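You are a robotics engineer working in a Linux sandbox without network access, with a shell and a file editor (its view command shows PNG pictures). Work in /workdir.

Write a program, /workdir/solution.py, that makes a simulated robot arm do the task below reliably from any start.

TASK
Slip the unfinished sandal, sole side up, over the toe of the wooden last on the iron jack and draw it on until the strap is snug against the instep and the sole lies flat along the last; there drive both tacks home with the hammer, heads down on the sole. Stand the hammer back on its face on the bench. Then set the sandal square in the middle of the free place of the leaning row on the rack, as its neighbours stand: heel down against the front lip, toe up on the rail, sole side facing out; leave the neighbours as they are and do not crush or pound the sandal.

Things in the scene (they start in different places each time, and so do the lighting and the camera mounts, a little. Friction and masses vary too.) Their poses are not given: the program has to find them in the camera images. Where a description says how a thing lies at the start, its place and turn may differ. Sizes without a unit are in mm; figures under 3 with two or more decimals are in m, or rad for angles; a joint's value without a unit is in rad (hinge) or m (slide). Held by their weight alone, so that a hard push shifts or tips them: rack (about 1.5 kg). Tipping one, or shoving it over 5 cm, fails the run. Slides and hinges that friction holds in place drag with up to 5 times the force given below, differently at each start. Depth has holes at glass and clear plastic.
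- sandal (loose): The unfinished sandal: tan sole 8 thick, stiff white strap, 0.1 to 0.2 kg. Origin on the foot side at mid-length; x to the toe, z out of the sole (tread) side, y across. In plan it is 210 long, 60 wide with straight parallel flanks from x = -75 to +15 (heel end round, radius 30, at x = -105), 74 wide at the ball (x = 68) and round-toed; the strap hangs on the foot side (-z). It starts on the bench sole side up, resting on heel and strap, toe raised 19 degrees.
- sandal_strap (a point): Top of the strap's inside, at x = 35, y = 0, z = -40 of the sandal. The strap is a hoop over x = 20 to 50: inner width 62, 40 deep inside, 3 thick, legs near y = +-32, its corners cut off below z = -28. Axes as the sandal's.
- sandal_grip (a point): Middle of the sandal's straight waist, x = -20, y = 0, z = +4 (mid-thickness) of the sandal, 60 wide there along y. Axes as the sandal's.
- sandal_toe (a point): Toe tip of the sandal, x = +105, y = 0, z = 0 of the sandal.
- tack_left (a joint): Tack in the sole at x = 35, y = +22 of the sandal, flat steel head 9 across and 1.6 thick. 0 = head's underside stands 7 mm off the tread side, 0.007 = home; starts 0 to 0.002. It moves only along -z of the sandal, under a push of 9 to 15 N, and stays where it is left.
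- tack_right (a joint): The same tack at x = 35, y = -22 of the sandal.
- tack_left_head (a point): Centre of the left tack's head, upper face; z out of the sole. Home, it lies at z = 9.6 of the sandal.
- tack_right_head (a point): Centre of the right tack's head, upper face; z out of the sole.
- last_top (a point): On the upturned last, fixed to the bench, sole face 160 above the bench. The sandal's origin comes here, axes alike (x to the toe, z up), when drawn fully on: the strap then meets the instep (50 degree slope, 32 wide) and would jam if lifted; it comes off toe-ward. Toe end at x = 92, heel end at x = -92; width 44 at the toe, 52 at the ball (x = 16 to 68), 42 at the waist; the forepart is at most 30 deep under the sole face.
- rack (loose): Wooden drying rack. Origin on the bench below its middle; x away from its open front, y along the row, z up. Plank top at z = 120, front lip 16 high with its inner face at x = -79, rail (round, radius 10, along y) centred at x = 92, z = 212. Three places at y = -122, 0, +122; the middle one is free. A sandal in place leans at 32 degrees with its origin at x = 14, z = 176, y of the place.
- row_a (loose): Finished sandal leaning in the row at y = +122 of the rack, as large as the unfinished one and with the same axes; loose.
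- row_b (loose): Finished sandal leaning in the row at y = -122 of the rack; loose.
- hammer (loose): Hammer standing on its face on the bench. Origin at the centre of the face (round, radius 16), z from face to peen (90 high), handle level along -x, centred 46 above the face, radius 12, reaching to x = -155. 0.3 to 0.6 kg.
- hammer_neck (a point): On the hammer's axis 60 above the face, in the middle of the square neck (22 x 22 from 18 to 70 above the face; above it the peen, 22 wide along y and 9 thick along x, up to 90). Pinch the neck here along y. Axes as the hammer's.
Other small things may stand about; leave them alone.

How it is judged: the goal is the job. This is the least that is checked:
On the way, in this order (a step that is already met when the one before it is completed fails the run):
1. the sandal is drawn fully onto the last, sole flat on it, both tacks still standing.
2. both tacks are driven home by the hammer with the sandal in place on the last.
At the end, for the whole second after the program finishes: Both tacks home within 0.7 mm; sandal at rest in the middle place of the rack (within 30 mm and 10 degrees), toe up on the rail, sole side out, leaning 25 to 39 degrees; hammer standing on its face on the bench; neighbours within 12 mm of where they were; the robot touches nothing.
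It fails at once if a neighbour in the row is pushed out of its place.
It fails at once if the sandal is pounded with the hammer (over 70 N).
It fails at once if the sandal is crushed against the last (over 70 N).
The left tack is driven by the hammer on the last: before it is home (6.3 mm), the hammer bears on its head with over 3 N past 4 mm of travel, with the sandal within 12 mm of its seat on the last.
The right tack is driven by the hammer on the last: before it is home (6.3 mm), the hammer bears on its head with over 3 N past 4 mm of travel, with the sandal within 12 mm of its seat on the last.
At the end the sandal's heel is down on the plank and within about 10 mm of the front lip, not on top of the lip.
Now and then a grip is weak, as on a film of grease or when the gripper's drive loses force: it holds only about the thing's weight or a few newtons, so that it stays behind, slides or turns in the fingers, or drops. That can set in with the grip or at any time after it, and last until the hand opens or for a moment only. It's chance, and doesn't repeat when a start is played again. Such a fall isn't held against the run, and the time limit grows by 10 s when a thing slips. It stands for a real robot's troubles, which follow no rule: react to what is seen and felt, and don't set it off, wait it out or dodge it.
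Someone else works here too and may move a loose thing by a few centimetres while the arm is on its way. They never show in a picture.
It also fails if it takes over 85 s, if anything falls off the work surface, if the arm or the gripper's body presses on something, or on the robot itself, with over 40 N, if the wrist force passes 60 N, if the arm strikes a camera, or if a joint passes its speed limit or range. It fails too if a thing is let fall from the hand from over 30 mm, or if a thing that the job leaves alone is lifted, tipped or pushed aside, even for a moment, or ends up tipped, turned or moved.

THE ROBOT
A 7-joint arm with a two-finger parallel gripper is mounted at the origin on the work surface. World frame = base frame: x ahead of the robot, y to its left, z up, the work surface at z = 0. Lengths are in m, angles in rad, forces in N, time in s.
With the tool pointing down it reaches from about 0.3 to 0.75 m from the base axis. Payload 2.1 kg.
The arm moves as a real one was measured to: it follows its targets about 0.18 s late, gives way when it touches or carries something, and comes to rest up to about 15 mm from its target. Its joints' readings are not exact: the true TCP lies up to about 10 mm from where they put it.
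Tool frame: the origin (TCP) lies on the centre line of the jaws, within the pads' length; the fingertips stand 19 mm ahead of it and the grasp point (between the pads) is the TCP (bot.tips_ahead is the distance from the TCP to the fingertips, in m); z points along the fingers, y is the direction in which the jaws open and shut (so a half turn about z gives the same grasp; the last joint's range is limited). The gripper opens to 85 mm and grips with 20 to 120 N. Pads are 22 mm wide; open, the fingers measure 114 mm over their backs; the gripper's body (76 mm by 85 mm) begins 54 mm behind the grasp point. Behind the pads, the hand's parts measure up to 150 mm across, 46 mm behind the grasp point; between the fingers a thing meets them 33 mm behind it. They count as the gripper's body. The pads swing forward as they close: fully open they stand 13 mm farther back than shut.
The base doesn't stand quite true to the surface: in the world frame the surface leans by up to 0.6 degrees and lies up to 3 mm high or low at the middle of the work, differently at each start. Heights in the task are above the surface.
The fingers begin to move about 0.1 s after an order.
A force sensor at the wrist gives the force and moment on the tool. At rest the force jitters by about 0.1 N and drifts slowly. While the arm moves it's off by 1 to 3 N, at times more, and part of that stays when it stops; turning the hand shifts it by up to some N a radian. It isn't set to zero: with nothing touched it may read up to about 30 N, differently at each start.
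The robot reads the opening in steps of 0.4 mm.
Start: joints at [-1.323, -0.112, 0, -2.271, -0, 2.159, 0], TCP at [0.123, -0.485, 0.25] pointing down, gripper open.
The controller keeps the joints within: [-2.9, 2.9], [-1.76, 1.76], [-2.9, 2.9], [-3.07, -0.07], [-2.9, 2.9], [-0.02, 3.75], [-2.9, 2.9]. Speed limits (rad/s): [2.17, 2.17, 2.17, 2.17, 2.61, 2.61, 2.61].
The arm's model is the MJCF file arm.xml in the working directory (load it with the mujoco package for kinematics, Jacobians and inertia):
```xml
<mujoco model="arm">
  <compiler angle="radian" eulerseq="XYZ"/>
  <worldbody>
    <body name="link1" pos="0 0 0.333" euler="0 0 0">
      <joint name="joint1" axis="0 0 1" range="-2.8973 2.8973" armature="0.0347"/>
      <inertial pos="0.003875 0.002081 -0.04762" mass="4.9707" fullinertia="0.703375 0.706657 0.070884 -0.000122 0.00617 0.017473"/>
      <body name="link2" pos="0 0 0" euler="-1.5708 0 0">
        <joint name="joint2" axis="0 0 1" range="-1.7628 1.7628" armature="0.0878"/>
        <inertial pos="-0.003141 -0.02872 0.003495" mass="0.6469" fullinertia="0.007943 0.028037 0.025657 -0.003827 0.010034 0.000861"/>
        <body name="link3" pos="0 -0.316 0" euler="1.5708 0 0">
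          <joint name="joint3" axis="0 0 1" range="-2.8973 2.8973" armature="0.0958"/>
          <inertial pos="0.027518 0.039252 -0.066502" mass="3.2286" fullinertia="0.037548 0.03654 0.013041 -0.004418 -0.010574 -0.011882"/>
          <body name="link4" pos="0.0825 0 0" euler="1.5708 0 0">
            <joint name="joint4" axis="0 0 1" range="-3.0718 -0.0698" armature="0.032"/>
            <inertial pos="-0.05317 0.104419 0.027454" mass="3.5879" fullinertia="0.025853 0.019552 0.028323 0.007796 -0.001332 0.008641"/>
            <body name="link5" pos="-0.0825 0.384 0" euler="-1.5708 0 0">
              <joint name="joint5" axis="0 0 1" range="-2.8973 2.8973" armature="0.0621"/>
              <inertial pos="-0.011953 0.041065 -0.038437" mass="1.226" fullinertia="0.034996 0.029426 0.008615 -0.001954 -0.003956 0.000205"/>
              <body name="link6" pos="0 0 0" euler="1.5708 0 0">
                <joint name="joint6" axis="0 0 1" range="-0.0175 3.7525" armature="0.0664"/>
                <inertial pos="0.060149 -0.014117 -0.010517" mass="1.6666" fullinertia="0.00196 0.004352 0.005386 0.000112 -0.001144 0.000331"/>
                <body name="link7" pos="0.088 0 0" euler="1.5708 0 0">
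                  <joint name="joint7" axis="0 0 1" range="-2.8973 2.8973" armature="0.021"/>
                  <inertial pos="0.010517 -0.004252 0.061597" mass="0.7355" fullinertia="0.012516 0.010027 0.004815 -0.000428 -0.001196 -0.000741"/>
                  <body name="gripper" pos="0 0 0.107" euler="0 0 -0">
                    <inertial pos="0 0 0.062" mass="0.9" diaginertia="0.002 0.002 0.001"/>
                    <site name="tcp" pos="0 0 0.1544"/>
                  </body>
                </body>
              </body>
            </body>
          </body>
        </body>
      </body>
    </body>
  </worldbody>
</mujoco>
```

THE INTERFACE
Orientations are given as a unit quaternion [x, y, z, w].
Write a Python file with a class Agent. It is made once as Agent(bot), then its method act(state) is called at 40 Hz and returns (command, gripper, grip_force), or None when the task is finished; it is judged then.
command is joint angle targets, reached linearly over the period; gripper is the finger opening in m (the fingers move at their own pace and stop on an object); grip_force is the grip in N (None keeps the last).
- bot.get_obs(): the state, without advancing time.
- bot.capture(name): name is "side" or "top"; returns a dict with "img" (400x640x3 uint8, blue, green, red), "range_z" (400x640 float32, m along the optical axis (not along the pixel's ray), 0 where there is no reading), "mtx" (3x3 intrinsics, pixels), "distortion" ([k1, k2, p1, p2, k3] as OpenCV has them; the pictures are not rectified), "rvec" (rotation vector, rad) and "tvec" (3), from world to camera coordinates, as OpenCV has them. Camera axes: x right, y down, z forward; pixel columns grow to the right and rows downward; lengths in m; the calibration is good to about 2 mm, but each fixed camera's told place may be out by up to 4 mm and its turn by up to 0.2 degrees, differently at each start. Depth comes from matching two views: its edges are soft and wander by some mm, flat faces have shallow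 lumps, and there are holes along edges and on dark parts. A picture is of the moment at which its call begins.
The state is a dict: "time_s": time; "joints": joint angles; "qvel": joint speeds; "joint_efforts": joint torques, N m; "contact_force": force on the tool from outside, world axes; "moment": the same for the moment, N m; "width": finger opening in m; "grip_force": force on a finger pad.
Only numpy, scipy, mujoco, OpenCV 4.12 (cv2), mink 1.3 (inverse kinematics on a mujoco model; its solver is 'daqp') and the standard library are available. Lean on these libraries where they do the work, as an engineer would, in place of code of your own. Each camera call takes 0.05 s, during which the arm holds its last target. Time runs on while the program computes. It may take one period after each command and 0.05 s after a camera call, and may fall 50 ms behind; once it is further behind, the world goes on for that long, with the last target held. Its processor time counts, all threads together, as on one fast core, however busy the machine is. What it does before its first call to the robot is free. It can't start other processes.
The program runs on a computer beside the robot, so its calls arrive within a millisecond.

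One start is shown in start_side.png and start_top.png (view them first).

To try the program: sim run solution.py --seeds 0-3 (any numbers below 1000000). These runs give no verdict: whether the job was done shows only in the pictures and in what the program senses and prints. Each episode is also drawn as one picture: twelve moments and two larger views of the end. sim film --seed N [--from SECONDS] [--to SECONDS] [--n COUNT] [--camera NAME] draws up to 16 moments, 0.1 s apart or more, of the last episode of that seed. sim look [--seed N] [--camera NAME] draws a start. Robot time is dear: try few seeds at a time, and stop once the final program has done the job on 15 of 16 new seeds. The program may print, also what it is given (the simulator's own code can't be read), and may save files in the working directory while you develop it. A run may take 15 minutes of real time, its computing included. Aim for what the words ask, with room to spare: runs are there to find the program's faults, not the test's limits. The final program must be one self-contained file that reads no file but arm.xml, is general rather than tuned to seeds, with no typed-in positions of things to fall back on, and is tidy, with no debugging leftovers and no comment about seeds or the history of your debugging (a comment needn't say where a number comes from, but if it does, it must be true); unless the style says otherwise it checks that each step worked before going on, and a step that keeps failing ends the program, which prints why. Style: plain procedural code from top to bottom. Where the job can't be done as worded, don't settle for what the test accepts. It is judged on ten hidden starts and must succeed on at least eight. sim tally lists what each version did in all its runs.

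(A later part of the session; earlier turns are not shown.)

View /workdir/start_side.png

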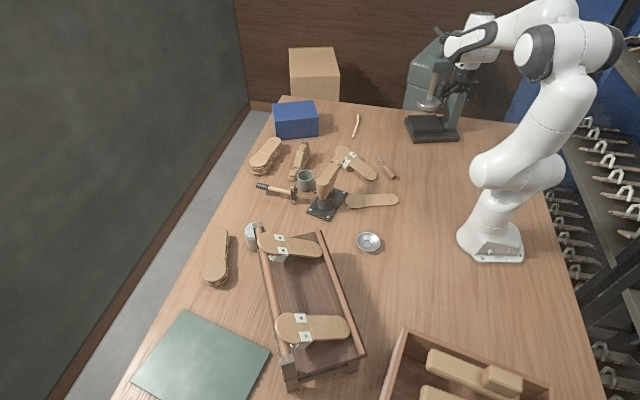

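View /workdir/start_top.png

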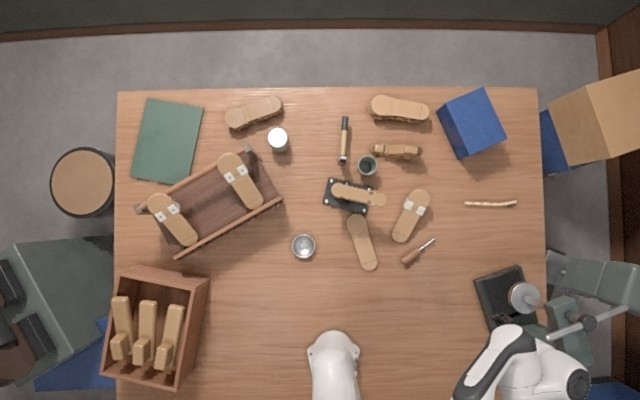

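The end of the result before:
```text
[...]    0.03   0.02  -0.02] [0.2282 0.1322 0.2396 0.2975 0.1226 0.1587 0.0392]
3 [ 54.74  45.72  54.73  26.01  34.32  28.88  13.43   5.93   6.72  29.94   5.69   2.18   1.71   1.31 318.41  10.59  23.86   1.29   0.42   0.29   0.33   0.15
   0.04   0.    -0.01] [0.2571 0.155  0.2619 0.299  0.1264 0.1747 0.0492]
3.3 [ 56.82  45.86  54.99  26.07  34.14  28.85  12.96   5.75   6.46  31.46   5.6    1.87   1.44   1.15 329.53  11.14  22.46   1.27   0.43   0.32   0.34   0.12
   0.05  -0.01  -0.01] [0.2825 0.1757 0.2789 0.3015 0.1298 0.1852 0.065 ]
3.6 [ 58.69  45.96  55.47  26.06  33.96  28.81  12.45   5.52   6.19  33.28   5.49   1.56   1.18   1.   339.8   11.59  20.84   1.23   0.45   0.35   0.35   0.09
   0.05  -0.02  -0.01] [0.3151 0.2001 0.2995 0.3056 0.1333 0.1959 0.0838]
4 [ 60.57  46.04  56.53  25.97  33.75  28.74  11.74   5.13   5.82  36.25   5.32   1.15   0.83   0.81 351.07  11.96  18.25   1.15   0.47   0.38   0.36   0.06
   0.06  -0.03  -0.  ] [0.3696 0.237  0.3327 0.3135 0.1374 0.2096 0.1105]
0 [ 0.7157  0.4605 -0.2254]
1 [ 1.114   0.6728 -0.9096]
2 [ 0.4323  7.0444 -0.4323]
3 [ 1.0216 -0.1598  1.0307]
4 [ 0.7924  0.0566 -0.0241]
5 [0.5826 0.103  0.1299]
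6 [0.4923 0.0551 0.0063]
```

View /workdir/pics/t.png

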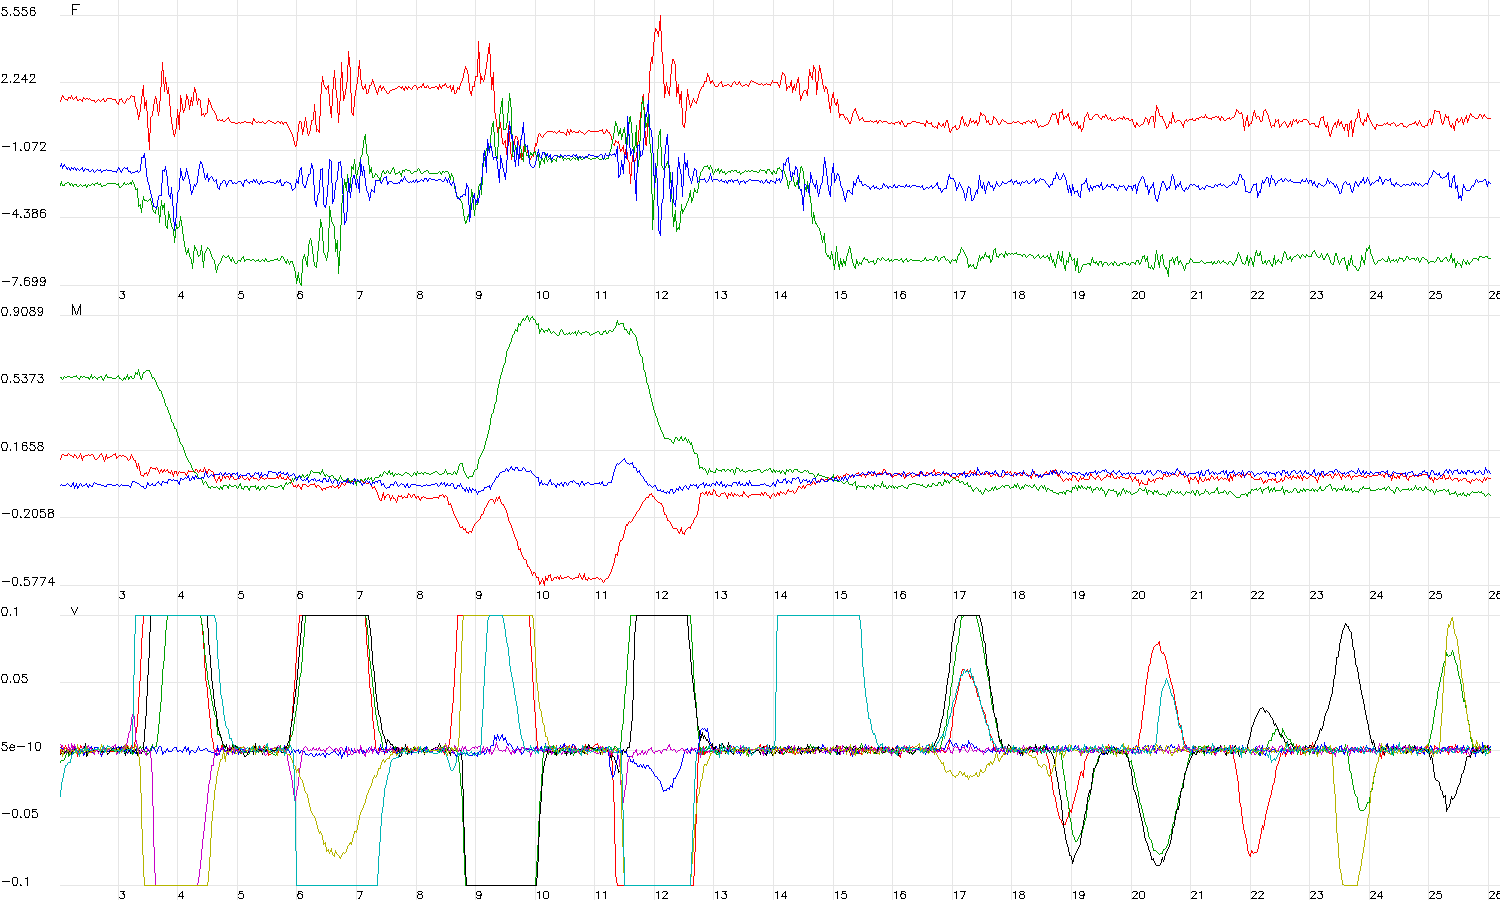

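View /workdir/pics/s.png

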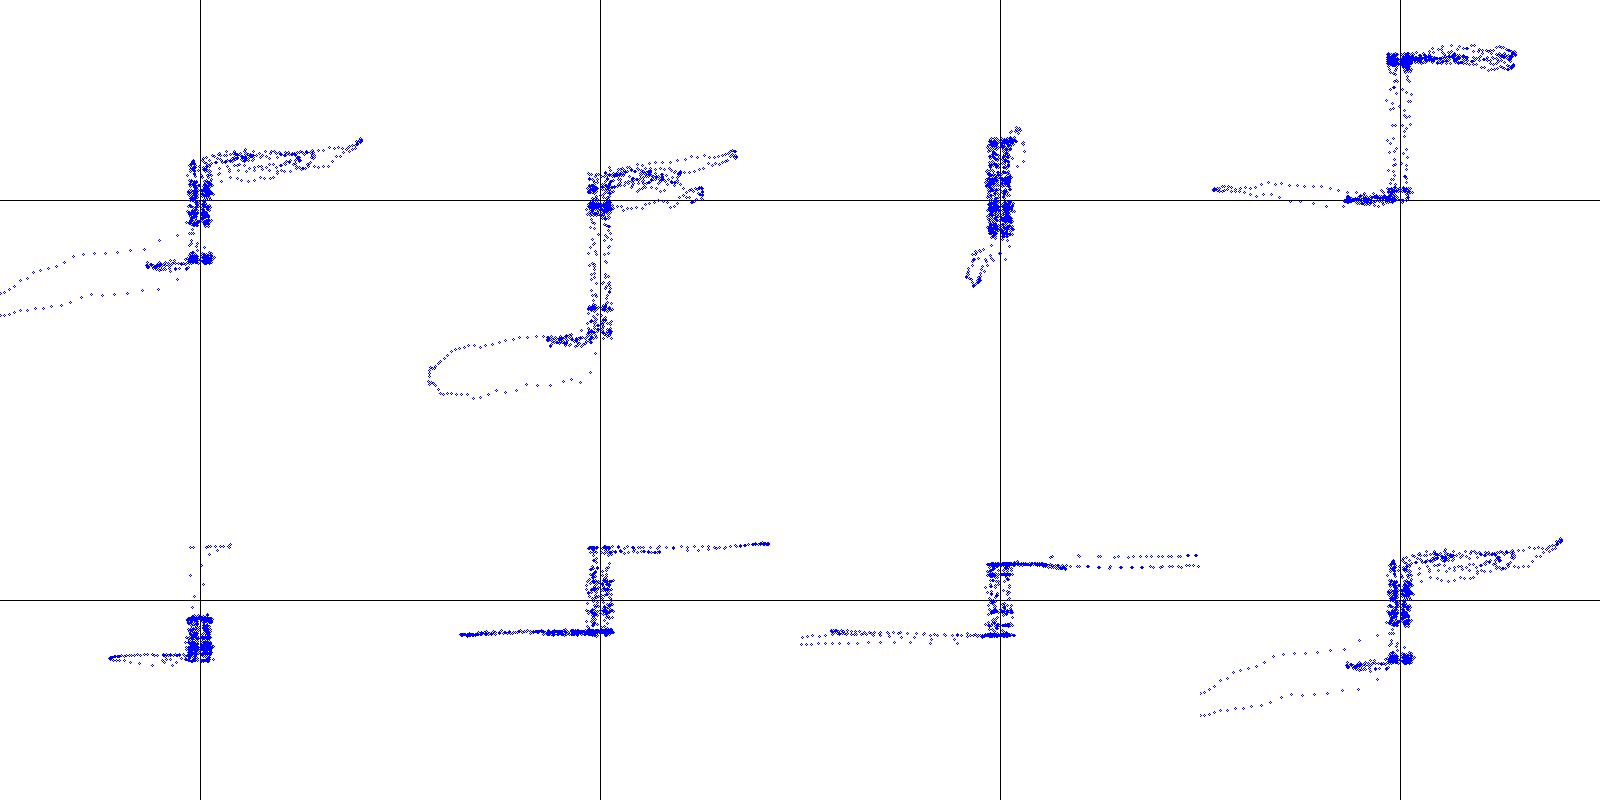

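```bash
cd /workdir; cat > v.py <<'E'
from lib import *
from ident import *
log,caps=pickle.load(open('data/id_948.pkl','rb'))
qc=np.array([l[0] for l in log]);g=lambda k:np.array([l[1][k] for l in log])
t,q,v,tau,F=g('time_s'),g('joints'),g('qvel'),g('joint_efforts'),g('contact_force')
G=[];Js=[];Zs=[]
for a,b,vv in zip(q,qc,v):
    p,R,J=fk(a);d.qvel[:]=vv;mujoco.mj_forward(m,d);G.append(d.qfrc_bias.copy());Js.append(J);Zs.append(R[:,2])
G=np.array(G);Js=np.array(Js);u=tau-G
sel=t>3
for off in (0,.1544,.2614):
 for lag in(1,1.5,2,2.5,3):
  e=np.array([np.interp(t-lag/40,t,qc[:,j]) for j in range(7)]).T-q
  A=np.zeros((len(t),7,14+4+7))
  for j in range(7): A[:,j,j]=e[:,j];A[:,j,7+j]=-v[:,j];A[:,j,18+j]=1
  for i in range(len(t)):
    J=Js[i].copy();J[:3]+=np.cross(J[3:].T,-off*Zs[i]).T;A[i,:,14]=J[:3].T@J[:3]@e[i];A[i,:,15]=J[3:].T@J[3:]@e[i];A[i,:,16]=-J[:3].T@J[:3]@v[i];A[i,:,17]=-J[3:].T@J[3:]@v[i]
  x=np.linalg.lstsq(A[sel].reshape(-1,25),u[sel].ravel(),rcond=None)[0];print(off,lag,x.round(2),(A@x-u)[sel].std(0))
E
python v.py
```

```text
0 1 [ 35.42  43.13  55.57  24.05  34.96  28.03  13.85   5.54   7.86  22.72   5.74   4.15   3.3    1.99 227.18   5.31  26.44   0.92   0.25   0.05   0.23   0.42
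  -0.03   0.07  -0.03] [0.2324 0.1638 0.2072 0.3287 0.1347 0.1291 0.1451]
0 1.5 [ 39.98  44.12  55.06  24.82  34.99  28.54  14.38   5.77   7.68  23.86   5.81   3.71   2.98   1.92 248.57   6.54  26.46   1.04   0.29   0.11   0.26   0.35
  -0.01   0.06  -0.03] [0.218  0.1368 0.21   0.3131 0.1265 0.1303 0.1076]
0 2 [ 45.25  44.87  54.66  25.42  34.86  28.81  14.48   5.99   7.43  25.48   5.84   3.22   2.58   1.77 272.71   7.98  26.28   1.17   0.33   0.17   0.28   0.28
   0.01   0.04  -0.03] [0.2128 0.1223 0.2196 0.3027 0.1218 0.1402 0.0679]
0 2.5 [ 49.95  45.4   54.49  25.82  34.61  28.91  14.15   6.01   7.1   27.3    5.79   2.71   2.16   1.56 295.28   9.31  25.32   1.25   0.37   0.23   0.31   0.21
   0.02   0.02  -0.02] [0.2236 0.1284 0.2353 0.2977 0.1221 0.1551 0.0413]
0 3 [ 54.74  45.72  54.73  26.01  34.32  28.88  13.43   5.93   6.72  29.94   5.69   2.18   1.71   1.31 318.41  10.59  23.86   1.29   0.42   0.29   0.33   0.15
   0.04   0.    -0.01] [0.2571 0.155  0.2619 0.299  0.1264 0.1747 0.0492]
0.1544 1 [ 27.54  31.43  61.32  23.68  34.75  25.83  12.46   4.24   6.22  16.7    5.75   4.47   3.31   1.75 290.08   7.2   34.74   1.24   0.05   0.12   0.07   0.31
  -0.07   0.05  -0.02] [0.1629 0.1556 0.1668 0.2228 0.0938 0.0852 0.1396]
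0.1544 1.5 [ 30.64  31.11  61.03  24.35  35.08  25.98  12.54   4.35   5.99  17.35   5.81   4.1    3.     1.63 319.74   9.05  35.11   1.45   0.08   0.18   0.09   0.23
  -0.05   0.04  -0.02] [0.1491 0.1182 0.1651 0.195  0.0699 0.0615 0.0996]
0.1544 2 [ 34.18  30.31  60.82  24.77  35.22  25.84  12.06   4.45   5.7   18.41   5.81   3.68   2.62   1.43 354.36  11.31  35.36   1.66   0.1    0.26   0.1    0.14
  -0.03   0.02  -0.01] [0.1474 0.0841 0.1692 0.175  0.0427 0.0394 0.0549]
0.1544 2.5 [ 37.3   29.38  60.83  24.92  35.23  25.54  11.15   4.4    5.39  19.78   5.73   3.22   2.21   1.17 387.77  13.44  34.6    1.81   0.12   0.34   0.11   0.06
  -0.01  -0.01   0.  ] [0.1643 0.0695 0.1806 0.1687 0.02   0.0297 0.0199]
0.1544 3 [ 40.48  28.14  61.2   24.73  35.17  25.09   9.75   4.3    5.05  22.     5.59   2.74   1.79   0.87 423.83  15.65  33.28   1.9    0.15   0.42   0.12  -0.03
   0.01  -0.04   0.01] [0.2063 0.087  0.2046 0.1775 0.0214 0.0404 0.041 ]
0.2614 1 [ 29.88  20.59  66.83  28.29  32.02  18.7   12.34   4.39   4.84  10.85   6.32   4.39   2.86   1.73 297.18   7.37  35.9    1.28  -0.1    0.04  -0.08   0.3
  -0.1    0.01  -0.02] [0.1676 0.1807 0.165  0.2135 0.1657 0.1735 0.139 ]
0.2614 1.5 [ 32.72  19.24  66.87  29.46  32.38  18.17  12.35   4.43   4.6   11.14   6.38   4.1    2.59   1.59 326.28   9.32  36.16   1.5   -0.09   0.1   -0.09   0.22
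  -0.08  -0.01  -0.02] [0.1679 0.1491 0.1692 0.1887 0.1498 0.1673 0.0988]
0.2614 2 [ 35.82  17.26  67.03  30.44  32.5   17.24  11.8    4.44   4.3   11.77   6.37   3.75   2.26   1.38 360.06  11.67  36.28   1.73  -0.08   0.17  -0.09   0.13
  -0.06  -0.04  -0.01] [0.182  0.1217 0.18   0.1749 0.1332 0.1655 0.0543]
0.2614 2.5 [ 38.4   15.21  67.36  31.11  32.5   16.19  10.83   4.3    4.01  12.7    6.26   3.36   1.94   1.12 392.37  13.89  35.39   1.88  -0.08   0.23  -0.1    0.05
  -0.04  -0.07   0.01] [0.2095 0.1087 0.1967 0.1774 0.12   0.1679 0.0216]
0.2614 3 [ 40.82  12.79  68.02  31.45  32.38  14.94   9.38   4.09   3.71  14.38   6.08   2.95   1.61   0.82 426.96  16.18  33.94   1.98  -0.07   0.3   -0.1   -0.03
  -0.02  -0.1    0.02] [0.2559 0.1156 0.2245 0.1959 0.1097 0.1745 0.0438]
```

```bash
cd /workdir; cat > p0.py <<'E'
from lib import *
from scipy.spatial.transform import Rotation as Ro
def plane(P,ok):
    Q=P[::3,::3][ok[::3,::3]];Q=Q[(abs(Q[:,2])<.02)&(Q[:,0]>.15)&(Q[:,0]<.8)&(abs(Q[:,1])<.55)]
    A=np.c_[Q[:,:2]-[.5,0],np.ones(len(Q))];k=np.ones(len(Q),bool)
    for tol in(.008,.005,.005,.005): c=np.linalg.lstsq(A[k],Q[k,2],rcond=None)[0];k=abs(A@c-Q[:,2])<tol
    return c
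ims=[]
for k in range(8):
    c=pickle.load(open(f'data/start{k}.pkl','rb'));r=[]
    for n in('top','side'):
        Z=np.array([x[n]['range_z'] for x in c]);z=Z.sum(0)/np.maximum((Z>0).sum(0),1)
        P,ok=cloud(c[0][n],z);pl=plane(P,ok);h=P[...,2]-(P[...,0]-.5)*pl[0]-P[...,1]*pl[1]-pl[2]
        m=ok&(abs(h-.16)<.008)&(abs(P[...,1]+.08)<.13)&(abs(P[...,0]-.5)<.15);m2=ok&(abs(h-.12)<.008)&(abs(P[...,1]-.3)<.2)&(abs(P[...,0]-.5)<.15)
        print(k,n,pl,np.median(h[m]).round(4),np.median(h[m2]).round(4))
        P[...,2]=h;r.append(hm(P,ok,-.008,.008))
    if k<3: ims.append(np.hstack(r))
cv2.imwrite('pics/t.png',np.vstack(ims))
E
python p0.py
```

View /workdir/pics/t.png

```text
0 top [-0.0103  0.0024 -0.0013] 0.1588 0.1205
0 side [-0.0108 -0.0025  0.0005] 0.16 0.1202
1 top [0.011  0.0006 0.005 ] 0.1568 0.1199
1 side [ 0.0119 -0.0011 -0.0019] 0.1594 0.1197
2 top [-0.0004  0.0068  0.0073] 0.1587 0.1199
2 side [-0.0029  0.0079  0.0024] 0.1578 0.1193
3 top [0.0035 0.0067 0.0046] 0.1583 0.12
3 side [ 0.0063  0.0075 -0.0039] 0.1574 0.1201
4 top [-0.0058  0.0002 -0.005 ] 0.159 0.1202
4 side [-0.0076 -0.0021  0.0033] 0.1578 0.1198
5 top [-0.0069  0.0005 -0.0008] 0.1579 0.1205
5 side [-0.0032  0.0005  0.0034] 0.1576 0.12
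6 top [-0.0005  0.0097  0.0051] 0.1575 0.1189
6 side [ 0.0011  0.0098 -0.0031] 0.1581 0.1198
7 top [ 0.008   0.008  -0.0035] 0.1595 0.1202
7 side [ 0.0053  0.0072 -0.0024] 0.159 0.1201
```

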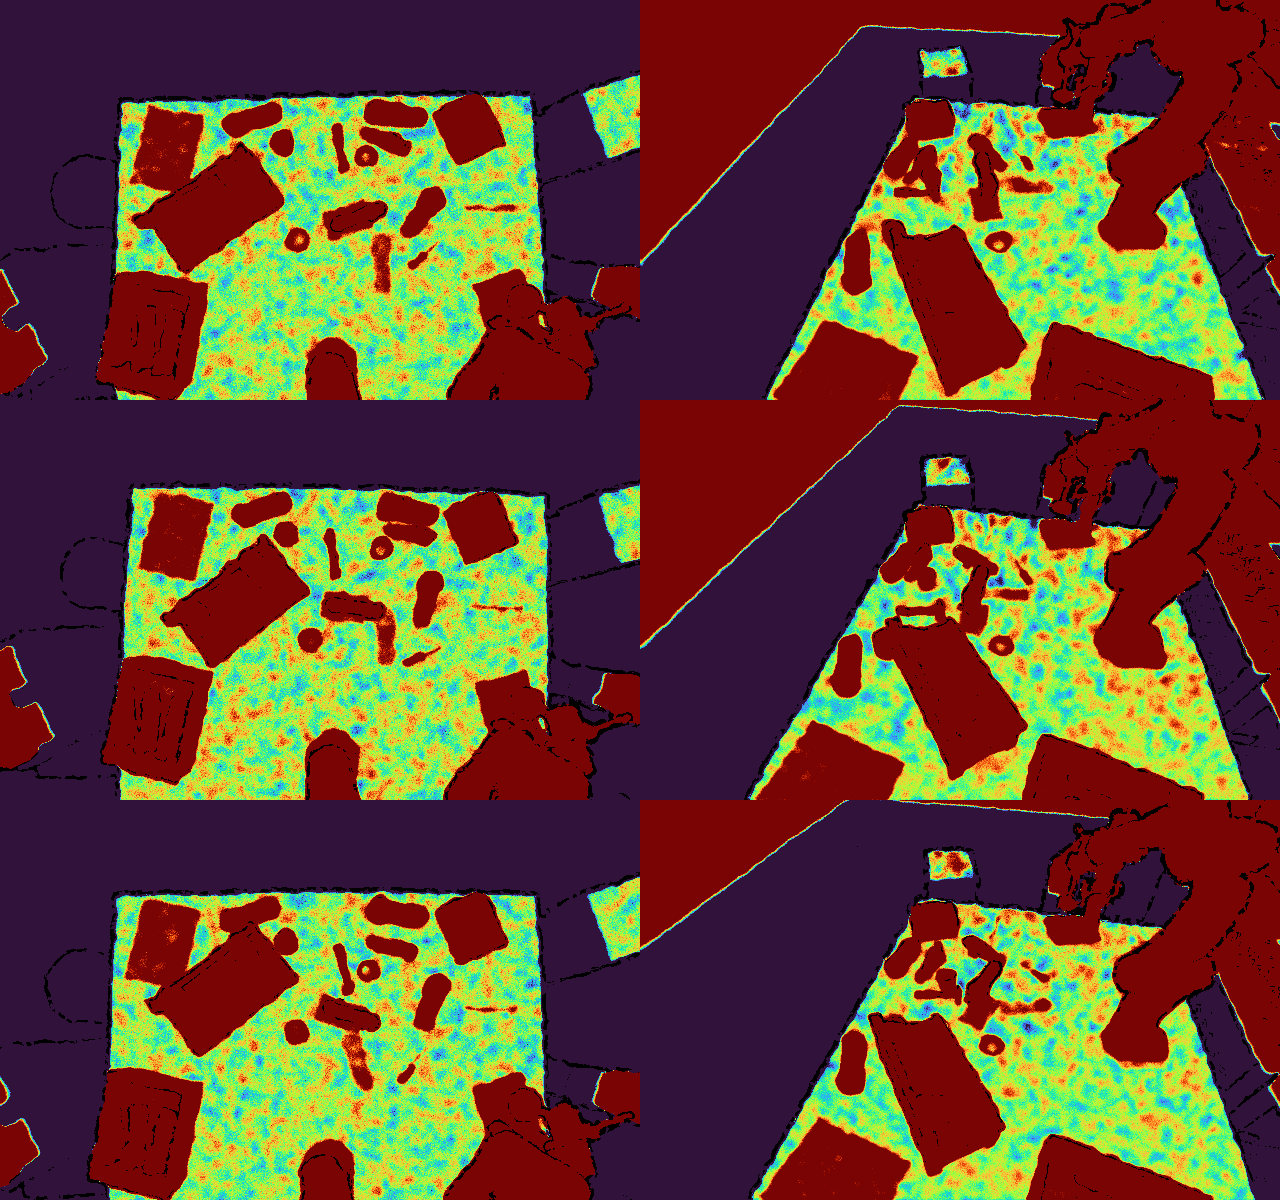

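```bash
cd /workdir; cat > part_head.py <<'E'
"""Draw a sandal onto the last, drive its two tacks with the hammer, and stand it in the rack.

Poses are 4x4 matrices in the bench frame: the world frame, levelled so that the bench is z = 0.
Shapes are written in mm, everything else in m, rad, N and s. Steps that take time are generators,
which yield one command a period.
"""
from types import SimpleNamespace

import cv2
import mujoco
import numpy as np
from scipy.spatial.transform import Rotation

cv2.setNumThreads(1)

DT = 0.025
UP = np.array([0.0, 0.0, 1.0])


class Failed(Exception):
    """The job can't go on; the message says why."""


# ---------------------------------------------------------------- poses

def turn(rotvec):
    return cv2.Rodrigues(np.asarray(rotvec, float))[0]


def rotvec_of(R):
    return Rotation.from_matrix(R).as_rotvec()


def pose(x=0.0, y=0.0, z=0.0, yaw=0.0, lean=0.0, roll=0.0):
    """A positive lean raises the x axis."""
    T = np.eye(4)
    T[:3, :3] = turn([0, 0, yaw]) @ turn([0, -lean, 0]) @ turn([roll, 0, 0])
    T[:3, 3] = x, y, z
    return T


def inv(T):
    return np.linalg.inv(T)


def apply(T, points):
    return points @ T[:3, :3].T + T[:3, 3]


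def shifted(T, offset):
    return pose(*offset) @ T


def yaw_of(T):
    return np.arctan2(T[1, 0], T[0, 0])


def lean_of(T):
    return np.arcsin(np.clip(T[2, 0], -1, 1))


def gap(A, B):
    """Distance and angle between two poses."""
    return np.linalg.norm(A[:3, 3] - B[:3, 3]), np.linalg.norm(rotvec_of(A[:3, :3] @ B[:3, :3].T))


E
cat > part_shapes.py <<'E'
# ---------------------------------------------------------------- shapes

def grid(xs, ys, zs):
    return np.array([(x, y, z) for x in xs for y in ys for z in zs], float) / 1000


def line(a, b, count, outward, polarity=0):
    """Edge samples: point, outward normal, and 1 / -1 / 0 if the inside is lighter / darker / either."""
    along = (np.arange(count)[:, None] + 0.5) / count
    points = (np.array(a) * (1 - along) + np.array(b) * along) / 1000
    return np.c_[points, np.tile([*outward, polarity], (count, 1))]


def arc(x, z, radius, first, last, count, polarity=0):
    angle = np.radians(np.linspace(first, last, count))
    normal = np.c_[np.cos(angle), np.sin(angle), np.zeros(count)]
    return np.c_[(normal * radius + [x, 0, z]) / 1000, normal, np.full(count, polarity)]


def both_sides(*edges):
    edges = np.vstack(edges)
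    return np.vstack([edges, edges * [1, -1, 1, 1, -1, 1, 1]])


def shape(edges, face=(), air=(), grey=(), wood=()):
    """Outline, points on surfaces, points in the open beside them, and points of known colour."""
    points = [np.reshape(p, (-1, 3)) for p in (face, air, grey, wood)]
    return SimpleNamespace(edges=edges, face=points[0], air=points[1], grey=points[2], wood=points[3])


def assembly(*parts):
    """One shape from several (pose, shape) pairs."""
    edges = [np.c_[apply(T, s.edges[:, :3]), s.edges[:, 3:6] @ T[:3, :3].T, s.edges[:, 6]] for T, s in parts]
    kinds = [np.vstack([apply(T, getattr(s, k)) for T, s in parts]) for k in ("face", "air", "grey", "wood")]
    return shape(np.vstack(edges), *kinds)


SANDAL = shape(
    np.vstack([arc(-75, 7, 30, 100, 260, 14), arc(68, 7, 37, -100, 100, 20),
               both_sides(line((-75, 30, 7), (12, 30, 7), 14, (0, 1, 0)),
                          line((20, 14, 8), (20, 30, 8), 5, (-1, 0, 0), 1),
                          line((50, 14, 8), (50, 30, 8), 5, (1, 0, 0), 1),
                          line((23, 10, 8), (47, 10, 8), 7, (0, -1, 0), 1),
                          line((23, 34, 8), (47, 34, 8), 5, (0, 1, 0), 1))]),
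    face=grid((-85, -60, -35, -10, 15, 40, 65, 85), (-15, 0, 15), (8,)),
    air=np.vstack([grid((-30, 0, 75), (-52, 52), (8,)), grid((120,), (-12, 12), (8,))]),
    grey=grid((27, 43), (-27, -17, 17, 27), (8,)),
    wood=np.vstack([grid((8, 62), (-20, 20), (8,)), grid((28, 42), (0,), (8,)), grid((-85, -50, 90), (0,), (8,))]))

LAST = shape(
    np.vstack([arc(-68, 0, 24, 70, 290, 18, 1), arc(70, 0, 22, -80, 80, 12),
               both_sides(line((-52, 21, 0), (16, 21, 0), 14, (0, 1, 0), 1))]),
    face=grid((-78, -52, -26, 0, 26, 52, 78), (-9, 9), (0,)),
    air=np.vstack([grid((-70, -25, 25, 70), (-38, 38), (0,)), grid((-106, 106), (-8, 8), (0,))]),
    grey=grid((-90, -60, -30, 0), (-38, 38), (-152,)))

HAMMER = shape(
    np.vstack([arc(0, 12, 16, -110, 110, 10, -1), line((-155, -8, 46), (-155, 8, 46), 4, (-1, 0, 0), -1),
               both_sides(line((-150, 12, 46), (-112, 12, 46), 8, (0, 1, 0), -1),
                          line((-100, 11, 46), (-25, 11, 46), 12, (0, 1, 0), 1))]),
    face=np.vstack([grid((-145, -125, -105, -85, -65, -45, -25), (0,), (52,)), grid((-3, 3), (0,), (80,))]),
    air=np.vstack([grid((-140, -95, -50, 0), (-25, 25), (40,)), grid((-172, 32), (0,), (40,))]),
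    grey=np.vstack([grid((-146, -134, -122), (0,), (56,)), grid((-4, 4), (-5, 5), (72,))]),
    wood=grid((-90, -70, -50, -30), (0,), (56,)))

SANDAL_AT_REST = pose(z=0.0342, lean=np.radians(19))
LAST_AT_REST = pose(z=0.160)
PLACE = pose(x=0.014, z=0.176, lean=np.radians(32))
NEIGHBOURS = [shifted(PLACE, (0, y, 0)) for y in (0.122, -0.122)]

RACK = assembly(*[(T, SANDAL) for T in NEIGHBOURS],
                (pose(), shape(np.zeros((0, 7)), face=np.vstack([grid((-55, -10, 35), (-55, 55), (120,)),
                                                                 grid((92,), (-55, 55), (220,))]))))


E
cat > part_vision.py <<'E'
# ---------------------------------------------------------------- seeing

def make_view(shots, level):
    """Average shots of one camera. `level` takes that camera's world frame to the bench frame."""
    shot = shots[0]
    image = sum(s["img"].astype(np.float32) for s in shots) / len(shots)
    depth = sum(s["range_z"] for s in shots) / np.maximum(sum((s["range_z"] > 0) * 1.0 for s in shots), 1)
    blue, green, red = cv2.split(image)
    warmth = (red - blue) / (red + blue + 10)
    T = np.eye(4)
    T[:3, :3], T[:3, 3] = turn(shot["rvec"]), np.ravel(shot["tvec"])
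    return SimpleNamespace(T=T @ inv(level), K=np.array(shot["mtx"]), lens=np.ravel(shot["distortion"]),
                           light=(blue + green) / 2, depth=depth.astype(np.float32),
                           warmth=warmth / np.median(warmth[150:330:4, 200:460:4]))


def project(view, points):
    """Pixel columns, rows and depths of points; the lenses' distortion is radial."""
    camera = apply(view.T.astype(points.dtype), points.reshape(-1, 3)).reshape(points.shape)
    z = camera[..., 2]
    x, y = camera[..., 0] / z, camera[..., 1] / z
    r2 = x * x + y * y
    bend = 1 + r2 * (float(view.lens[0]) + r2 * float(view.lens[1]))
    (fx, _, cx), (_, fy, cy) = view.K[:2].tolist()
    return x * bend * fx + cx, y * bend * fy + cy, z


def pixel(image, u, v):
    rows, columns = image.shape
    return image[np.clip(v + 0.5, 0, rows - 1).astype(int), np.clip(u + 0.5, 0, columns - 1).astype(int)]


def cloud(view, stride):
    """The points that a view sees within the arm's reach."""
    v, u = np.nonzero(view.depth[::stride, ::stride])
    u, v = u * stride, v * stride
    rays = cv2.undistortPoints(np.c_[u, v].astype(np.float32)[:, None], view.K, view.lens)[:, 0]
    points = apply(inv(view.T), np.c_[rays, np.ones(len(u))] * view.depth[v, u][:, None])
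    reach = np.hypot(points[:, 0], points[:, 1])
    return points[(reach > 0.25) & (reach < 0.8) & (points[:, 0] > 0.15)]


def bench_level(view):
    """The small motion that lays the bench, as this view sees it, into z = 0."""
    points = cloud(view, 4)
    points = points[abs(points[:, 2]) < 0.02]
    middle = points.mean(0) * [1, 1, 0]
    terms = np.c_[(points - middle)[:, :2], np.ones(len(points))]
    keep = np.ones(len(points), bool)
    for tolerance in (0.008, 0.005, 0.005, 0.005):
        plane = np.linalg.lstsq(terms[keep], points[keep, 2], rcond=None)[0]
        keep = abs(terms @ plane - points[:, 2]) < tolerance
    return pose(*middle) @ pose(lean=-plane[0], roll=-plane[1]) @ pose(*-(middle + plane[2] * UP))


def match(views, thing, poses):
    """How well depth and colour bear out each pose, from -1 to 1; hidden points count for nothing."""
    poses = np.asarray(poses, np.float32)
    kinds = [k for k in ("face", "air", "grey", "wood") if len(getattr(thing, k))]
    score = np.zeros(len(poses))
    for kind in kinds:
        points = getattr(thing, kind).astype(np.float32) @ poses[:, :3, :3].transpose(0, 2, 1) + poses[:, None, :3, 3]
        for view in views:
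            u, v, z = project(view, points)
            depth = pixel(view.depth, u, v)
            beyond = depth - z
            if kind == "face":
                vote = np.maximum(1 - abs(beyond) / 0.012, -1) * (depth > 0)
            elif kind == "air":
                vote = np.clip(beyond / 0.012 - 1, -1, 1) * (depth > 0)
            else:
                vote = np.clip((pixel(view.warmth, u, v) - 0.55) * (3 if kind == "wood" else -3), -1, 1)
            hidden = (depth > 0) & (beyond < -0.07)
            score += np.where(hidden, 0, vote).mean(1) * (2 if kind == "face" else 1)
    return score / (len(views) * (len(kinds) + 1))


def spread(base, places, yaws):
    """`base` turned about its own vertical by each yaw and moved to each (x, y)."""
    poses = np.tile([pose(yaw=yaw) @ base for yaw in yaws], (len(places), 1, 1, 1))
    poses[:, :, :2, 3] = np.asarray(places)[:, None]
    return poses.reshape(-1, 4, 4)


def search_near(views, thing, start, reach, swing):
    """The best match within a distance and a yaw of `start`, and its score."""
    best = start
    while True:
        steps = np.linspace(-1, 1, int(np.clip(2 * round(reach / 0.007) + 1, 5, 19)))
        places = best[:2, 3] + reach * np.array([(x, y) for x in steps for y in steps])
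        poses = spread(best, places, np.linspace(-swing, swing, 5))
        scores = match(views, thing, poses)
        best = poses[scores.argmax()]
        if reach < 0.005:
            return best, scores.max()
        reach, swing = min(reach / 2, 0.008), swing / 2


def search_bench(views, thing, rest, height):
    """Find a thing that stands as `rest` does, with a surface `height` above the bench over its origin."""
    points = cloud(views[0], 2)
    points = points[abs(points[:, 2] - height) < 0.012]
    places = np.unique(np.round(points[:, :2] / 0.012), axis=0) * 0.012
    if not len(places):
        return rest, -1.0
    poses = spread(rest, places, np.radians(np.arange(0, 360, 12)))
    sketch = shape(None, thing.face[::3], thing.air[::2], thing.grey[::3], thing.wood[::3])
    poses = poses[np.argsort(-match(views[:1], sketch, poses))[:400]]
    poses = poses[np.argsort(-match(views, thing, poses))[:3]]
    return max((search_near(views, thing, T, 0.008, 0.12) for T in poses), key=lambda found: found[1])


def edge_terms(view, thing, T, window):
    """For each outline sample: its point, the pixels to the image edge, their gradient, and a weight."""
    points, normals = apply(T, thing.edges[:, :3]), thing.edges[:, 3:6] @ T[:3, :3].T
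    u, v, z = project(view, points)
    moved = [project(view, points + 0.001 * axis) for axis in np.eye(3)]
    motion = np.array([[m[0] - u, m[1] - v] for m in moved]).transpose(2, 1, 0) / 0.001
    along = np.einsum("nij,nj->ni", motion, thing.along @ T[:3, :3].T)
    across = along[:, ::-1] * [1, -1] / (np.linalg.norm(along, axis=1, keepdims=True) + 1e-9)
    across *= np.sign(np.einsum("ni,nij,nj->n", across, motion, normals))[:, None]
    offsets = np.arange(-4.5, 4.6, 0.25)
    profile = cv2.remap(view.light, (u[:, None] + across[:, :1] * offsets).astype(np.float32),
                        (v[:, None] + across[:, 1:] * offsets).astype(np.float32), cv2.INTER_CUBIC)
    step = (profile[:, :-6] - profile[:, 6:]) / (profile.mean(1, keepdims=True) + 10)
    polarity = thing.edges[:, 6:]
    step = np.where(polarity == 0, abs(step), step * polarity)
    before, here, after, offsets = step[:, :-2], step[:, 1:-1], step[:, 2:], offsets[4:-4]
    merit = ((here >= before) & (here > after)) * np.clip(here / 0.15 - 0.15, 0, 1) / (1 + (offsets / window) ** 2) ** 2
    best = np.arange(len(u)), merit.argmax(1)
    between = (before - after)[best] / np.minimum((before - 2 * here + after)[best], -1e-6) / 8
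    hidden = np.zeros(len(u), bool)
    for side in (-2, 0, 2):
        depth = pixel(view.depth, u + side * across[:, 0], v + side * across[:, 1])
        hidden |= (depth > 0) & (depth < z - 0.035)
    weight = merit[best] * ~hidden
    return points, offsets[best[1]] + np.clip(between, -0.2, 0.2), np.einsum("ni,nij->nj", across, motion), weight


def face_terms(view, thing, T):
    """For each surface sample: its point, its height under the depth reading, the normal, and a weight."""
    points = apply(T, thing.face)
    u, v, z = project(view, points)
    depth = pixel(view.depth, u, v)
    height = (points - inv(view.T)[:3, 3]) @ T[:3, 2] * (depth / z - 1)
    return points, height, np.tile(T[:3, 2], (len(u), 1)), (depth > 0) / (1 + (height / 0.006) ** 2) ** 2


def fit(views, thing, start, slack, with_depth=False):
    """Fit a shape to the image edges. `slack`: how far each of six bench-axis motions is expected to go."""
    T = start.copy()
    stiffness = np.diag(1 / np.square(slack))
    for window in (3.0, 2.5, 2.0, 1.5, 1.0, 1.0):
        H = stiffness.copy()
        g = stiffness @ np.r_[start[:3, 3] - T[:3, 3], rotvec_of(start[:3, :3] @ T[:3, :3].T)]
        for view in views:
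            terms = [(edge_terms(view, thing, T, window), 0.5)]
            if with_depth:
                terms.append((face_terms(view, thing, T), 0.004))
            for (points, residual, gradient, weight), noise in terms:
                J = np.c_[gradient, np.cross(points - T[:3, 3], gradient)]
                H += J.T * weight @ J / noise ** 2
                g += J.T * weight @ residual / noise ** 2
        change = np.linalg.solve(H, g)
        T[:3, 3] += change[:3]
        T[:3, :3] = turn(change[3:]) @ T[:3, :3]
    return T


STANDING = (0.01, 0.01, 1e-5, 1e-4, 1e-4, 0.1)


E
python - <<'E'
import re
s=open('/workdir/part_shapes.py').read()
s=s.replace('''    """Edge samples: point, outward normal, and 1 / -1 / 0 if the inside is lighter / darker / either."""
    along = (np.arange(count)[:, None] + 0.5) / count
    points = (np.array(a) * (1 - along) + np.array(b) * along) / 1000
    return np.c_[points, np.tile([*outward, polarity], (count, 1))]''','''    """Edge samples: point, outward normal, direction, and 1 / -1 / 0 for an inside lighter / darker / either."""
    a, b = np.array(a) / 1000, np.array(b) / 1000
    points = a + (b - a) * (np.arange(count)[:, None] + 0.5) / count
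    return np.c_[points, np.tile([*outward, *(b - a), polarity], (count, 1))]''')
s=s.replace("normal, np.full(count, polarity)]","normal, np.cross(normal, UP), np.full(count, polarity)]")
s=s.replace("edges * [1, -1, 1, 1, -1, 1, 1]","edges * ([1, -1, 1] * 3 + [1])")
s=s.replace("s.edges[:, 3:6] @ T[:3, :3].T, s.edges[:, 6]] for T, s in parts]","s.edges[:, 3:6] @ T[:3, :3].T, s.edges[:, 6:9] @ T[:3, :3].T,\n                   s.edges[:, 9]] for T, s in parts]").replace("(0, 7)","(0, 10)")
open('/workdir/part_shapes.py','w').write(s)
s=open('/workdir/part_vision.py').read()
s=s.replace("thing.along","thing.edges[:, 6:9]").replace("polarity = thing.edges[:, 6:]","polarity = thing.edges[:, 9:]")
open('/workdir/part_vision.py','w').write(s)
E
cat > p1.py <<'E'
import time,pickle,sys
from lib import up
for f in('head','shapes','vision'): exec(open(f'part_{f}.py').read())
def rect(view,img,T,xr,yr,s=4):
    X,Y=np.meshgrid(np.arange(xr[0],xr[1],1/s),np.arange(yr[1],yr[0],-1/s))
    u,v,_=project(view,apply(T,np.stack([X,Y,0*X],-1)/1000))
    im=cv2.remap(img.astype(np.float32),u.astype(np.float32),v.astype(np.float32),cv2.INTER_CUBIC);return im*130/np.median(im)
def ticks(im,xr,yr,s=4):
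    im=np.clip(im,0,255).astype(np.uint8)
    for x in range(-200,200,10):
        for y in range(-200,200,10): cv2.circle(im,(int((x-xr[0])*s),int((yr[1]-y)*s)),2 if x%50==0 and y%50==0 else 1,(255,0,0) if x and y else (0,0,255),-1)
    return im
acc={}
def add(n,v,img,T,xr,yr,s=4): acc.setdefault(n,[[],xr,yr,s])[0].append(rect(v,img,T,xr,yr,s))
if __name__=='__main__':
  for k in range(8):
    c=pickle.load(open(f'data/start{k}.pkl','rb'));t0=time.process_time();V=[]
    for n in('top','side'):
        sh=[x[n] for x in c[:2]];V.append(make_view(sh,bench_level(make_view(sh,pose()))))
    F={}
    for n,th,rest,h in(('sandal',SANDAL,SANDAL_AT_REST,.0427),('last',LAST,LAST_AT_REST,.16),('hammer',HAMMER,pose(),.075),('rack',RACK,pose(),.12)):
        t1=time.process_time();T,s=search_bench(V[:1],th,rest,h);t2=time.process_time();T2=fit(V[:1],th,T,STANDING);t3=time.process_time();F[n]=T2
        T3=fit(V[1:],th,T2,STANDING)
        print(k,n,'%.2f %.2f'%(s,match(V[1:],th,[T3])[0]),T2[:2,3].round(4),np.degrees(yaw_of(T2)).round(1),'fitmove',((T2-T)[:2,3]*1e3).round(1),'side',((T3-T2)[:2,3]*1e3).round(1),np.degrees(yaw_of(T3)-yaw_of(T2)).round(1),'t %.3f %.3f'%(t2-t1,t3-t2))
    img=np.mean([x['top']['img'] for x in c],0)
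    for N in NEIGHBOURS:
        T=fit(V[:1],SANDAL,F['rack']@N,STANDING);D=inv(F['rack'])@T;print('   nb',(D[:3,3]*1e3).round(1),np.degrees(yaw_of(D)).round(1))
    add('s',V[0],img,F['sandal']@pose(z=.008),(-120,120),(-50,50));add('l',V[0],img,F['last'],(-120,120),(-50,50));add('h',V[0],img,F['hammer']@pose(z=.046),(-190,50),(-50,50))
    add('r',V[0],img,F['rack']@pose(z=.136,yaw=np.pi/2),(-240,240),(-120,120),2)
  cv2.imwrite('pics/t.png',np.vstack([ticks(np.mean(a,0),xr,yr,s) for a,xr,yr,s in acc.values()]))
E
OMP_NUM_THREADS=1 python p1.py
```

View /workdir/pics/t.png

```text
0 sandal 0.85 0.75 [ 0.4922 -0.3179] -36.6 fitmove [-1.8  2.1] side [ 3.4 -4.9] -0.5 t 0.044 0.006
0 last 0.92 0.63 [ 0.4836 -0.0803] -71.9 fitmove [-0.4 -0.3] side [ 4.5 -6.8] -0.2 t 0.037 0.005
0 hammer 0.75 0.38 [ 0.6619 -0.0473] -171.5 fitmove [-2.1  0.7] side [ 6.1 -5.7] -0.8 t 0.038 0.006
0 rack 0.89 0.87 [0.5132 0.3826] 33.6 fitmove [-0.8  0.6] side [ 2.7 -4.1] 0.1 t 0.218 0.015
   nb [ 13.5 119.7 176. ] 0.7
   nb [  14.3 -119.4  176. ] 0.3
1 sandal 0.91 0.66 [ 0.5396 -0.3168] -9.0 fitmove [1.6 3.2] side [-0.5 -2.1] -0.0 t 0.039 0.006
1 last 0.82 0.66 [ 0.5028 -0.0568] -98.1 fitmove [-1.2  3.2] side [0.9 1.8] 1.3 t 0.034 0.005
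1 hammer 0.70 0.34 [0.6231 0.005 ] -170.3 fitmove [-2.9  1. ] side [4.5 0.4] 0.2 t 0.046 0.005
1 rack 0.89 0.86 [0.5071 0.3145] 39.5 fitmove [1.1 2.5] side [-0.6  2.3] 0.0 t 0.077 0.008
   nb [ 13.7 120.5 176. ] 0.4
   nb [  14.  -120.7  176. ] 0.3
2 sandal 0.90 0.71 [ 0.5382 -0.3561] -15.9 fitmove [-1.8 -2.1] side [-5.3  1.2] 0.2 t 0.042 0.007
2 last 0.83 0.66 [ 0.4977 -0.0661] -109.3 fitmove [-2.3 -2.1] side [-7.4  0.9] -0.6 t 0.045 0.006
2 hammer 0.82 0.30 [ 0.5943 -0.068 ] -168.5 fitmove [2.3 0. ] side [-4.3 -0.6] 2.1 t 0.035 0.005
2 rack 0.90 0.88 [0.5749 0.3229] 38.0 fitmove [-1.1  0.9] side [-7.6  3.2] -0.1 t 0.084 0.009
   nb [ 14.3 124.4 176. ] 0.6
   nb [  14.  -123.9  176. ] 0.1
3 sandal 0.89 0.77 [ 0.4139 -0.3048] 5.9 fitmove [ 1.9 -0.8] side [0.9 0.5] -0.6 t 0.075 0.013
3 last 0.82 0.78 [ 0.517  -0.0282] -89.4 fitmove [-1.  -8.2] side [2.  0.7] 0.1 t 0.071 0.011
3 hammer 0.78 0.44 [ 0.6629 -0.0094] -167.1 fitmove [-1.1  0.6] side [ 4.5 -1.2] 0.9 t 0.060 0.012
3 rack 0.90 0.85 [0.5375 0.3399] 40.3 fitmove [-0.5 -0.1] side [0.1 1.9] -0.2 t 0.140 0.015
   nb [ 14.4 122.7 176. ] 0.7
   nb [  13.7 -122.5  176. ] 0.2
4 sandal 0.77 0.46 [ 0.5704 -0.2753] -11.6 fitmove [-1.6  0.7] side [-1.9 -1.3] -0.1 t 0.079 0.013
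4 last 0.79 0.52 [ 0.5722 -0.1231] -107.0 fitmove [-3.8 -1.1] side [-2.  -3.3] 0.4 t 0.070 0.011
4 hammer 0.83 0.31 [0.663  0.0108] 173.1 fitmove [ 1.  -5.2] side [-1.9 -4.7] 1.6 t 0.065 0.011
4 rack 0.79 0.88 [0.5005 0.3353] 30.4 fitmove [-1.5  1.3] side [-3.1 -5. ] 0.3 t 0.152 0.016
   nb [ 13.9 121.5 176. ] 0.3
   nb [  13.8 -121.6  176. ] -0.1
5 sandal 0.84 0.66 [ 0.5026 -0.3293] -25.4 fitmove [-3.4  2.7] side [-0.2  2.9] -0.8 t 0.041 0.006
5 last 0.75 0.69 [ 0.5091 -0.0994] -95.2 fitmove [-2.9  0.6] side [-1.2  3. ] -1.6 t 0.036 0.005
5 hammer 0.80 0.18 [ 0.6379 -0.0232] 178.4 fitmove [3.9 2.8] side [ 2.2 -4.2] -357.0 t 0.032 0.005
5 rack 0.77 0.90 [0.5775 0.3786] 32.5 fitmove [-0.5  2.6] side [3.1 0.6] 0.2 t 0.074 0.008
   nb [ 13.6 119.5 176. ] 0.3
   nb [  14.2 -119.8  176. ] 0.1
6 sandal 0.90 0.77 [ 0.4794 -0.389 ] -47.7 fitmove [1.4 1. ] side [ 2.4 -3.4] 0.2 t 0.044 0.006
6 last 0.71 0.65 [ 0.5224 -0.0239] -98.4 fitmove [0.4 4.1] side [ 0.8 -0. ] 0.1 t 0.039 0.005
6 hammer 0.78 0.17 [ 0.6558 -0.076 ] 158.0 fitmove [-0.2  4. ] side [ 6.5 -5.1] 2.1 t 0.033 0.006
6 rack 0.87 0.89 [0.5384 0.3564] 28.4 fitmove [0.4 2.4] side [-0.2  3.4] 0.3 t 0.078 0.007
   nb [ 13.9 121.1 176. ] 0.4
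   nb [  14.  -121.1  176. ] 0.5
7 sandal 0.91 0.66 [ 0.5316 -0.3554] 21.2 fitmove [-0.4 -1.4] side [-0.8  0.7] -0.2 t 0.043 0.006
7 last 0.77 0.72 [ 0.5247 -0.0125] -100.1 fitmove [ 0.7 -0.5] side [-0.  1.] -0.2 t 0.036 0.005
7 hammer 0.73 0.37 [ 0.6444 -0.0198] 162.9 fitmove [0.4 0.2] side [ 3.  -1.9] 0.7 t 0.033 0.005
7 rack 0.89 0.89 [0.5153 0.3902] 39.4 fitmove [ 3.3 -1.8] side [-1.2  0.4] -0.0 t 0.078 0.008
   nb [ 14.  122.3 176. ] 0.0
   nb [  14.  -122.3  176. ] -0.4
```

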